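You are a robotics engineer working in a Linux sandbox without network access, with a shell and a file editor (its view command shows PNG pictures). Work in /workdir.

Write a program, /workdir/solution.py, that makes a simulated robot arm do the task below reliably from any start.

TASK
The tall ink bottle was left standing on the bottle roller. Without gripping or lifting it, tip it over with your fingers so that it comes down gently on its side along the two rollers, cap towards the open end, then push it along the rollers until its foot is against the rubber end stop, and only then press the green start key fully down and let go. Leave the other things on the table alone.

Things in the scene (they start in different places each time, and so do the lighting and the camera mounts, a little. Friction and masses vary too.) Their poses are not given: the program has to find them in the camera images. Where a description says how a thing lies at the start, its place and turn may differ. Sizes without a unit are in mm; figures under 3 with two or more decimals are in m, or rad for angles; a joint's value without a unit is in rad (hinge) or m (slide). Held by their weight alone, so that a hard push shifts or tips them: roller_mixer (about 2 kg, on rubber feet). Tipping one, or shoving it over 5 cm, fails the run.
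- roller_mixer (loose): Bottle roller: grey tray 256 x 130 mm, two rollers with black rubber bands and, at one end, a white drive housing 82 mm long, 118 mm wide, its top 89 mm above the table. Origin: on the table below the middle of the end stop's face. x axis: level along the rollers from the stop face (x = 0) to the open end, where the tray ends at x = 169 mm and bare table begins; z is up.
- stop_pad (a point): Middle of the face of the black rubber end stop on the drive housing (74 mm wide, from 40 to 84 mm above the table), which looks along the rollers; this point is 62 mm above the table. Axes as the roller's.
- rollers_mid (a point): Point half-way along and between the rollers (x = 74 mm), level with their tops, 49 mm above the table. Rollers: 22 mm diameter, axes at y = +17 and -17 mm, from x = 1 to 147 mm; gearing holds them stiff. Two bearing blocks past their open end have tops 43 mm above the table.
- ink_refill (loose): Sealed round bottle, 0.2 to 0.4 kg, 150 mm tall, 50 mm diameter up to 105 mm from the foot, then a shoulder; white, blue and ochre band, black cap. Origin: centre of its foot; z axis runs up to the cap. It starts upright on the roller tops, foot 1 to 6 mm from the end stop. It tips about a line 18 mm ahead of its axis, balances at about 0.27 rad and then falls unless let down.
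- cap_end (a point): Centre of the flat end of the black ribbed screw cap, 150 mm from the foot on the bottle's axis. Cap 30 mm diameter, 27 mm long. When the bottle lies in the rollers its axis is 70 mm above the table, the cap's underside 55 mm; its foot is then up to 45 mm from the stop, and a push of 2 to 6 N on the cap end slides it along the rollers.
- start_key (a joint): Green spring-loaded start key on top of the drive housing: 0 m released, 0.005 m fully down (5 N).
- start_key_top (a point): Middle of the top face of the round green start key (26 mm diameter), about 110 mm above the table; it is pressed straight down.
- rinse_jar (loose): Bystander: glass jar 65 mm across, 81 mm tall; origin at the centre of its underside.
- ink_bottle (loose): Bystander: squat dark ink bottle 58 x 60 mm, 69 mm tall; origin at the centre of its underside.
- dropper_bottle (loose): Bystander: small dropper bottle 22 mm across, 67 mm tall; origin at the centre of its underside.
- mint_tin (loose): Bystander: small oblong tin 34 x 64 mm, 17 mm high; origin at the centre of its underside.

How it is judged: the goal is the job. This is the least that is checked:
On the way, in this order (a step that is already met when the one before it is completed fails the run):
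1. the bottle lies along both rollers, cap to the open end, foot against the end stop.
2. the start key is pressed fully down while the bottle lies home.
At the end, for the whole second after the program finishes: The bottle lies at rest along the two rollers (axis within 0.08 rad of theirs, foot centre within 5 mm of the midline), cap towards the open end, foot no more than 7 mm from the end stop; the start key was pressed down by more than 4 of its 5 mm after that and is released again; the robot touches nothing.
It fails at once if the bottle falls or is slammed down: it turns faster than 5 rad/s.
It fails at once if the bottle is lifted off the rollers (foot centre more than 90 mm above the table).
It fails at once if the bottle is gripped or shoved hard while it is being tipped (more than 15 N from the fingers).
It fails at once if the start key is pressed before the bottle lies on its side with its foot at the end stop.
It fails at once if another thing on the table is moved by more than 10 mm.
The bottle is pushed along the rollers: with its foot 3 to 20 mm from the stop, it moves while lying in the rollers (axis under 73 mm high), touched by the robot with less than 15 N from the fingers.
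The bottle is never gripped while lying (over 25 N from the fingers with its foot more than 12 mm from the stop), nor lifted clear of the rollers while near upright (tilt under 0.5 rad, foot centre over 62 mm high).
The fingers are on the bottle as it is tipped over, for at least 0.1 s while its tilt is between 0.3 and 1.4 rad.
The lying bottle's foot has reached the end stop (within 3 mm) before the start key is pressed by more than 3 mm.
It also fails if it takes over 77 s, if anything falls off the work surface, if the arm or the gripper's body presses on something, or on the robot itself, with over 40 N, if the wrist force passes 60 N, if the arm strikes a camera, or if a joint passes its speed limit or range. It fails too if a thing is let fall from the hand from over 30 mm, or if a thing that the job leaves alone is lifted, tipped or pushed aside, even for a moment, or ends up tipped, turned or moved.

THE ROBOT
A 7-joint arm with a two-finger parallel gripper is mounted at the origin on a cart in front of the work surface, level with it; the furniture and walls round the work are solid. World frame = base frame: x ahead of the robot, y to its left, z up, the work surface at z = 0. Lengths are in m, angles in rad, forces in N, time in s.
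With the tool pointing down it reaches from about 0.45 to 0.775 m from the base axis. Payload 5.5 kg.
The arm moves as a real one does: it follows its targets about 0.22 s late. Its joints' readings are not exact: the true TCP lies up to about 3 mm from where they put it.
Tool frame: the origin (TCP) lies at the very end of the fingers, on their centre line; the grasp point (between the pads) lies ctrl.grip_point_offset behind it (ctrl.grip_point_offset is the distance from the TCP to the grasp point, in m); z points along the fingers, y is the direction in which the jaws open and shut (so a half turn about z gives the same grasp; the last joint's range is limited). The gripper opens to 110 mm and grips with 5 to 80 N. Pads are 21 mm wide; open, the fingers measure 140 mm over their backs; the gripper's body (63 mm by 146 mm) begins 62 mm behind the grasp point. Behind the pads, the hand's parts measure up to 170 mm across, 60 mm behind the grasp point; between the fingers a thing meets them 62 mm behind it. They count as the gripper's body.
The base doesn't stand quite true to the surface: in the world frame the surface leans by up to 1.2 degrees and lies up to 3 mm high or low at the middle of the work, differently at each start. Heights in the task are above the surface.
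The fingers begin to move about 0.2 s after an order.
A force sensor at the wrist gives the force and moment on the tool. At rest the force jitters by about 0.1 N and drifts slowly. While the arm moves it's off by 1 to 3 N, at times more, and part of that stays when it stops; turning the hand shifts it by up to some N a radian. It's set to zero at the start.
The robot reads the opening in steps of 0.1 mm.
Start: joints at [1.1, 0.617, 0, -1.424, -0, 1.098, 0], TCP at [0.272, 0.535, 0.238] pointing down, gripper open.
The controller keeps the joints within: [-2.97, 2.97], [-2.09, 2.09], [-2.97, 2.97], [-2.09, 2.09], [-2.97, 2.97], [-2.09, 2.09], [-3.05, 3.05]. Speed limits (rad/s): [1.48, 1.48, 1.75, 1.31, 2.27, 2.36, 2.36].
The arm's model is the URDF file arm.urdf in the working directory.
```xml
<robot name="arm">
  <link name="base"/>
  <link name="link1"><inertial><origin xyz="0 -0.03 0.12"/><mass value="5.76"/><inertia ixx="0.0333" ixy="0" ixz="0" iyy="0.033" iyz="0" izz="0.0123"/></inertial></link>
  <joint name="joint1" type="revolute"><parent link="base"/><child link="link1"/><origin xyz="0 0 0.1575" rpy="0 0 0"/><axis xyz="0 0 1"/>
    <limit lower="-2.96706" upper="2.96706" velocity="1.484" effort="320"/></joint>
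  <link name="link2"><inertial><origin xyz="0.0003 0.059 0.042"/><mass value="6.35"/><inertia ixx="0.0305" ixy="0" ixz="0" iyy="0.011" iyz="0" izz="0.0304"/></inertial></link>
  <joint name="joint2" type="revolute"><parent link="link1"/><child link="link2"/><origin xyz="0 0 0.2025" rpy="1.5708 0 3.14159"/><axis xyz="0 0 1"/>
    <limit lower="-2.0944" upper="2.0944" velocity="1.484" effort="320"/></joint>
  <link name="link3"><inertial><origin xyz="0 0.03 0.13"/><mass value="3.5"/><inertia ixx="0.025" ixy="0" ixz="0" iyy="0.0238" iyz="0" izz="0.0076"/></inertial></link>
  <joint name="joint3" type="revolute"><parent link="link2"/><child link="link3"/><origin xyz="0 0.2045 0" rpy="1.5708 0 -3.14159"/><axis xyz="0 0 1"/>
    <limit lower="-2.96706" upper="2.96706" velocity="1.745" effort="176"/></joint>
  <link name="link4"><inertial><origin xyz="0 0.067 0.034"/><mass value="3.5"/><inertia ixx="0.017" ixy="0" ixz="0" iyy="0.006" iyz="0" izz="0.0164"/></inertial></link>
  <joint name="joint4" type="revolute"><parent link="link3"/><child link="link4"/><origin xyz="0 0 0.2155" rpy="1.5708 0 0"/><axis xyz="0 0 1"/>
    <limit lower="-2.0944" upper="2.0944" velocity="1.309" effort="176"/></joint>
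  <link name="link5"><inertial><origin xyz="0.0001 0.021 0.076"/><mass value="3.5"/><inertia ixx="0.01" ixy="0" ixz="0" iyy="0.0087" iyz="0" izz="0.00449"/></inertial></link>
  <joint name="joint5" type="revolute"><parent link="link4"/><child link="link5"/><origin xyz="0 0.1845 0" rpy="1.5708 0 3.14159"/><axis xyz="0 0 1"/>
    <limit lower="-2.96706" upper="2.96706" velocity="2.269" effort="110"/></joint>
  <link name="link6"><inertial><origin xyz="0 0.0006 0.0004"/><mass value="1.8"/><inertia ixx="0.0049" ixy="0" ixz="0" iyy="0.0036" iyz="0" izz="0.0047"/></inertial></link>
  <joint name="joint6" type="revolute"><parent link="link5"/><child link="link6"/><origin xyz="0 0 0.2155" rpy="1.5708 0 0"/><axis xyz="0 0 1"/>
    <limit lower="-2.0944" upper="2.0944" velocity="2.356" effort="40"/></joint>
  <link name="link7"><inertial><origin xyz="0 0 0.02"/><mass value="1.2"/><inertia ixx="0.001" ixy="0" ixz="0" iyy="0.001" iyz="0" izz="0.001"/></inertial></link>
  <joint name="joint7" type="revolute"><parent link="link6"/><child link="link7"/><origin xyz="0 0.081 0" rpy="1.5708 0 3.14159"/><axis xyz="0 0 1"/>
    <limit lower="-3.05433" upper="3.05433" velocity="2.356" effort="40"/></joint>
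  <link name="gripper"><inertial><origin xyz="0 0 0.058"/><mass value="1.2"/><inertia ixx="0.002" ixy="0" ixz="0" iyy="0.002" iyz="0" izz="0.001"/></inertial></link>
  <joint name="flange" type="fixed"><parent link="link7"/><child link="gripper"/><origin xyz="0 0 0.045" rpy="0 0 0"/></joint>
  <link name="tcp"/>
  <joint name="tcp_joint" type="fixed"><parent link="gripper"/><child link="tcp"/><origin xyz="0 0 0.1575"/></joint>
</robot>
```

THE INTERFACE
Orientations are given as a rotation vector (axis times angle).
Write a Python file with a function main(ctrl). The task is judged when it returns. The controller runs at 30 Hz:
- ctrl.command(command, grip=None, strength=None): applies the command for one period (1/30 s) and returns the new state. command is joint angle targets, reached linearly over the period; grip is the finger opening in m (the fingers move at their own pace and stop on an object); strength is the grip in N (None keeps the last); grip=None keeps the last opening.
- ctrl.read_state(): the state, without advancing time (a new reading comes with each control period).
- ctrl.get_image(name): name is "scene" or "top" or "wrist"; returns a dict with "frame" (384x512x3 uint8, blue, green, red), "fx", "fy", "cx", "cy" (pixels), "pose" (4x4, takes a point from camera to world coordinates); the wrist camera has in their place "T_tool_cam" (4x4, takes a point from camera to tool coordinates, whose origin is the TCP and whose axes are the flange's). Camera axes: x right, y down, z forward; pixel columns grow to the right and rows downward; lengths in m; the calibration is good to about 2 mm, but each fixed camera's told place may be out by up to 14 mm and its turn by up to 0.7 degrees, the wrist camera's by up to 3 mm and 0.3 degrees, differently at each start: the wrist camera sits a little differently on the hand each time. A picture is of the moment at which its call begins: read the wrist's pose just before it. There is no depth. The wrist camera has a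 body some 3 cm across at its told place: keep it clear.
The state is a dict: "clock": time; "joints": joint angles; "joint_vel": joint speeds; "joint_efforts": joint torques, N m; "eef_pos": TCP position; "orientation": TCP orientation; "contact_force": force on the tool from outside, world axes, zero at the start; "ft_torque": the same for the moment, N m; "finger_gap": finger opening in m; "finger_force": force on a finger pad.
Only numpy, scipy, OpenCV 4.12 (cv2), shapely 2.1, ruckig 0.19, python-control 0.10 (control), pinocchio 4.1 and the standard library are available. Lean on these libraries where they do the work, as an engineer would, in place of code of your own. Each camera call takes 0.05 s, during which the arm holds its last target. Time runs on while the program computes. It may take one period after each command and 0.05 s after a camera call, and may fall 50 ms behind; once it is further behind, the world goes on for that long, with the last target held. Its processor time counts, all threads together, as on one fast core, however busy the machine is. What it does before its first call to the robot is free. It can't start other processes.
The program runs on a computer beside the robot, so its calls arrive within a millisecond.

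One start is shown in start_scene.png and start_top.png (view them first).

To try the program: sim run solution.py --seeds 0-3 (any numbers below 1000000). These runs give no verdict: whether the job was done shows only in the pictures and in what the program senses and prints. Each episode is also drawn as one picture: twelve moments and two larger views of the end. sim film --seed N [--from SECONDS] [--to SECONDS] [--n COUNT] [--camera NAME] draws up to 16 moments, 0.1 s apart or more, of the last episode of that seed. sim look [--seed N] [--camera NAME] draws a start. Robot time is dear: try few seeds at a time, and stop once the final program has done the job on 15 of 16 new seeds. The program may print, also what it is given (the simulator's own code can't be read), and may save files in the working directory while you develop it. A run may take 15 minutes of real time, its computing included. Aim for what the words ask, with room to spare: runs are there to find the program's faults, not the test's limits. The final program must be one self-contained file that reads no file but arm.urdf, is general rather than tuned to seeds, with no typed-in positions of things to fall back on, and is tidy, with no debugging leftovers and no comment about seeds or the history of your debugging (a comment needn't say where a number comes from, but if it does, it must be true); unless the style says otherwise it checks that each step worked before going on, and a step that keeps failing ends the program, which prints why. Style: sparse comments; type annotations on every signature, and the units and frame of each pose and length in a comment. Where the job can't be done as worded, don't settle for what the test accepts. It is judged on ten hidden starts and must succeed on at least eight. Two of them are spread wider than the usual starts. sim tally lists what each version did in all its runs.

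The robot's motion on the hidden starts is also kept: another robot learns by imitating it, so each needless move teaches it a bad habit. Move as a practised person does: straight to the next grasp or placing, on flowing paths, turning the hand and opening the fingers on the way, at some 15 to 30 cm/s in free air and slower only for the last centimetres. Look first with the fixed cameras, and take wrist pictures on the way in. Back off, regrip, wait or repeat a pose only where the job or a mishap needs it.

View /workdir/start_scene.png

View /workdir/start_top.png

```bash
cd /workdir; ls -la; sim --help; sim run --help; sim look --help; sim film --help; nproc; python3 -V; python3 -c "import matplotlib"
```

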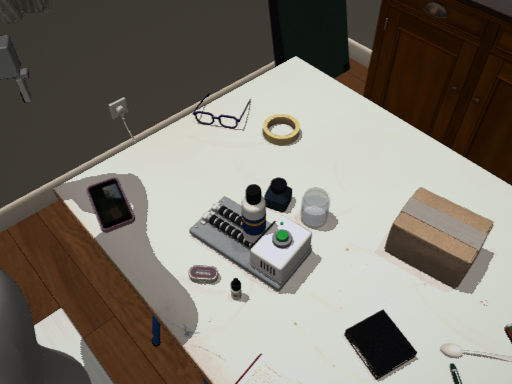

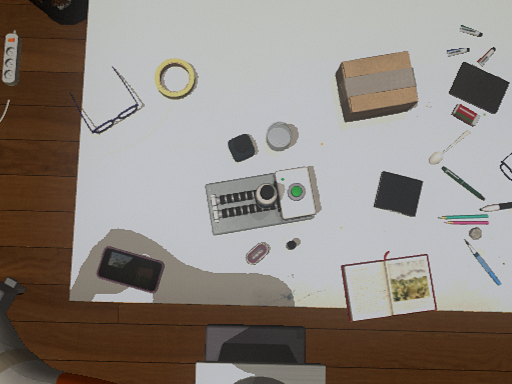

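```text
total 512
drwxr-xr-x  3 agent agent   4096 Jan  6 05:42 .
drwxr-xr-x 23 root  root    4096 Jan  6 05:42 ..
-rw-r--r--  1 agent agent   3287 Jan  1  1970 arm.urdf
drwxr-xr-x  2 agent agent   4096 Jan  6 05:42 pics
-rw-r--r--  1 agent agent 221295 Jan  1  1970 start_scene.png
-rw-r--r--  1 agent agent 279080 Jan  1  1970 start_top.png
usage: sim [-h] {run,look,film,tally} ...

positional arguments:
  {run,look,film,tally}

options:
  -h, --help            show this help message and exit
usage: sim run [-h] [--seeds SEEDS] [--film] program

positional arguments:
  program

options:
  -h, --help     show this help message and exit
  --seeds SEEDS
  --film
usage: sim look [-h] [--seed SEED] [--camera CAMERA]

options:
  -h, --help       show this help message and exit
  --seed SEED
  --camera CAMERA
usage: sim film [-h] [--seed SEED] [--from START] [--to STOP] [--n N]
                [--camera CAMERA]

options:
  -h, --help       show this help message and exit
  --seed SEED
  --from START
  --to STOP
  --n N
  --camera CAMERA
4
Python 3.13.15
```

```bash
cd /workdir; mkdir -p d; cat > grab.py <<'E'
import numpy as np, pickle, time, os
def main(ctrl):
    s=ctrl.read_state()
    d={n:ctrl.get_image(n) for n in ("scene","top","wrist")}
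    d['s']=s
    h=int(d['top']['frame'].astype(int).sum())
    pickle.dump(d,open(f'd/g_{h}.pkl','wb'))
    print(h,ctrl.grip_point_offset,[a for a in dir(ctrl) if a[0]!='_'])
    np.set_printoptions(precision=4,suppress=True)
    print(s)
    for n in ("scene","top","wrist"): print({k:v for k,v in d[n].items() if k!='frame'})
E
time sim run grab.py --seeds 0-1; sim look --seed 2; sim look --seed 3 --camera top; ls pics d
```

```text
seed 0: ran (1.45 s)
  peaks (forces smoothed over 0.04 s; joint_speed as a share of its limit): {'wrist_N': 0.02, 'joint_speed': 0.0}
  printed:
    73762136 0.0125 ['Unreachable', 'command', 'get_image', 'grip_point_offset', 'read_state']
    {'clock': 0.0, 'joints': array([ 1.1   ,  0.6173,  0.    , -1.4244, -0.    ,  1.0983,  0.    ]), 'joint_vel': array([-0.0014, -0.0006, -0.001 ,  0.    ,  0.001 ,  0.0022,  0.0004]), 'joint_efforts': array([ -0.3496, -60.5423,  -0.6331,  24.6331,  -0.6385,   0.0154,
             0.0075]), 'eef_pos': array([0.2722, 0.5347, 0.2375]), 'orientation': array([-1.6414,  2.6771,  0.0013]), 'contact_force': array([0., 0., 0.]), 'ft_torque': array([-0.0019, -0.0012, -0.0028]), 'finger_force': 0.0, 'finger_gap': 0.11055000000000001}
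    {'fx': 491.39016036713, 'fy': 491.39016036713, 'cx': 250.76926869981256, 'cy': 194.6285619884093, 'pose': array([[ 0.7451, -0.5209,  0.4166,  0.1338],
           [-0.666 , -0.5467,  0.5076, -0.5067],
           [-0.0367, -0.6556, -0.7542,  0.924 ],
           [ 0.    ,  0.    ,  0.    ,  1.    ]])}
    {'fx': 580.901681598657, 'fy': 580.901681598657, 'cx': 252.19544564530102, 'cy': 187.41335140071695, 'pose': array([[-0.0031, -0.9899,  0.1416,  0.4121],
           [-0.9999,  0.0044,  0.0091,  0.0381],
           [-0.0096, -0.1415, -0.9899,  1.4434],
           [ 0.    ,  0.    ,  0.    ,  1.    ]])}
    {'fx': 322.2800127787597, 'fy': 322.2800127787597, 'cx': 255.96454509537173, 'cy': 190.045098170554, 'T_tool_cam': array([[ 0.0008,  0.9645,  0.2642, -0.0667],
           [-1.    ,  0.0008,  0.0002,  0.0249],
           [ 0.    , -0.2642,  0.9645, -0.1369],
           [ 0.    ,  0.    ,  0.    ,  1.    ]])}
seed 1: ran (1.45 s)
  peaks (forces smoothed over 0.04 s; joint_speed as a share of its limit): {'wrist_N': 0.03, 'joint_speed': 0.0}
  printed:
    77105916 0.0125 ['Unreachable', 'command', 'get_image', 'grip_point_offset', 'read_state']
    {'clock': 0.0, 'joints': array([ 1.1   ,  0.6173,  0.    , -1.4244,  0.    ,  1.0983, -0.    ]), 'joint_vel': array([-0.0013, -0.0002,  0.0022,  0.001 ,  0.0006,  0.0014,  0.001 ]), 'joint_efforts': array([ -0.8874, -59.9053,  -0.8794,  24.9304,  -0.6639,  -0.0434,
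             0.0075]), 'eef_pos': array([0.2722, 0.5347, 0.2375]), 'orientation': array([-1.6414,  2.6771,  0.0013]), 'contact_force': array([0., 0., 0.]), 'ft_torque': array([ 0.0028, -0.0064,  0.0019]), 'finger_force': 0.0, 'finger_gap': 0.11055000000000001}
    {'fx': 491.39016036713, 'fy': 491.39016036713, 'cx': 250.76926869981256, 'cy': 194.6285619884093, 'pose': array([[ 0.7518, -0.5085,  0.4199,  0.1684],
           [-0.6592, -0.5641,  0.4972, -0.4746],
           [-0.016 , -0.6506, -0.7593,  0.9296],
           [ 0.    ,  0.    ,  0.    ,  1.    ]])}
    {'fx': 580.901681598657, 'fy': 580.901681598657, 'cx': 252.19544564530102, 'cy': 187.41335140071695, 'pose': array([[-0.0189, -0.9946,  0.1018,  0.4251],
           [-0.9998,  0.0187, -0.0025,  0.0481],
           [ 0.0006, -0.1018, -0.9948,  1.4324],
           [ 0.    ,  0.    ,  0.    ,  1.    ]])}
    {'fx': 322.2800127787597, 'fy': 322.2800127787597, 'cx': 255.96454509537173, 'cy': 190.045098170554, 'T_tool_cam': array([[ 0.0008,  0.9645,  0.2642, -0.0667],
           [-1.    ,  0.0008,  0.0002,  0.0249],
           [ 0.    , -0.2642,  0.9645, -0.1369],
           [ 0.    ,  0.    ,  0.    ,  1.    ]])}
2 run
picture: /workdir/pics/look_1.png
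picture: /workdir/pics/look_2.png
d:
g_73762136.pkl
g_77105916.pkl

pics:
look_1.png
look_2.png

real	0m5.614s
user	0m0.021s
sys	0m0.009s
```

```bash
cd /workdir; sed -i '/print(s)/,$d' grab.py; sim run grab.py --seeds 0-23 | grep -E "^seed|Unreach" | paste - - | awk '{print $2,$6}' | tr -d : | while read s h; do mv d/g_$h.pkl d/s$s.pkl; done; ls d
cat > mont.py <<'E'
import pickle,cv2,numpy as np
for cam in ('top','scene'):
    ims=[]
    for s in range(24):
        f=pickle.load(open(f'd/s{s}.pkl','rb'))[cam]['frame']
        f=f[70:310,130:390].copy() if cam=='top' else f[100:340,130:390].copy()
        cv2.putText(f,str(s),(3,15),0,.5,(0,0,255),1); ims.append(f)
    cv2.imwrite(f'm_{cam}.png',np.vstack([np.hstack(ims[i:i+6]) for i in range(0,24,6)]))
E
python3 mont.py
```

View /workdir/m_top.png

View /workdir/m_scene.png

View /workdir/pics/look_1.png

```text
s0.pkl
s1.pkl
s10.pkl
s11.pkl
s12.pkl
s13.pkl
s14.pkl
s15.pkl
s16.pkl
s17.pkl
s18.pkl
s19.pkl
s2.pkl
s20.pkl
s21.pkl
s22.pkl
s23.pkl
s3.pkl
s4.pkl
s5.pkl
s6.pkl
s7.pkl
s8.pkl
s9.pkl
```

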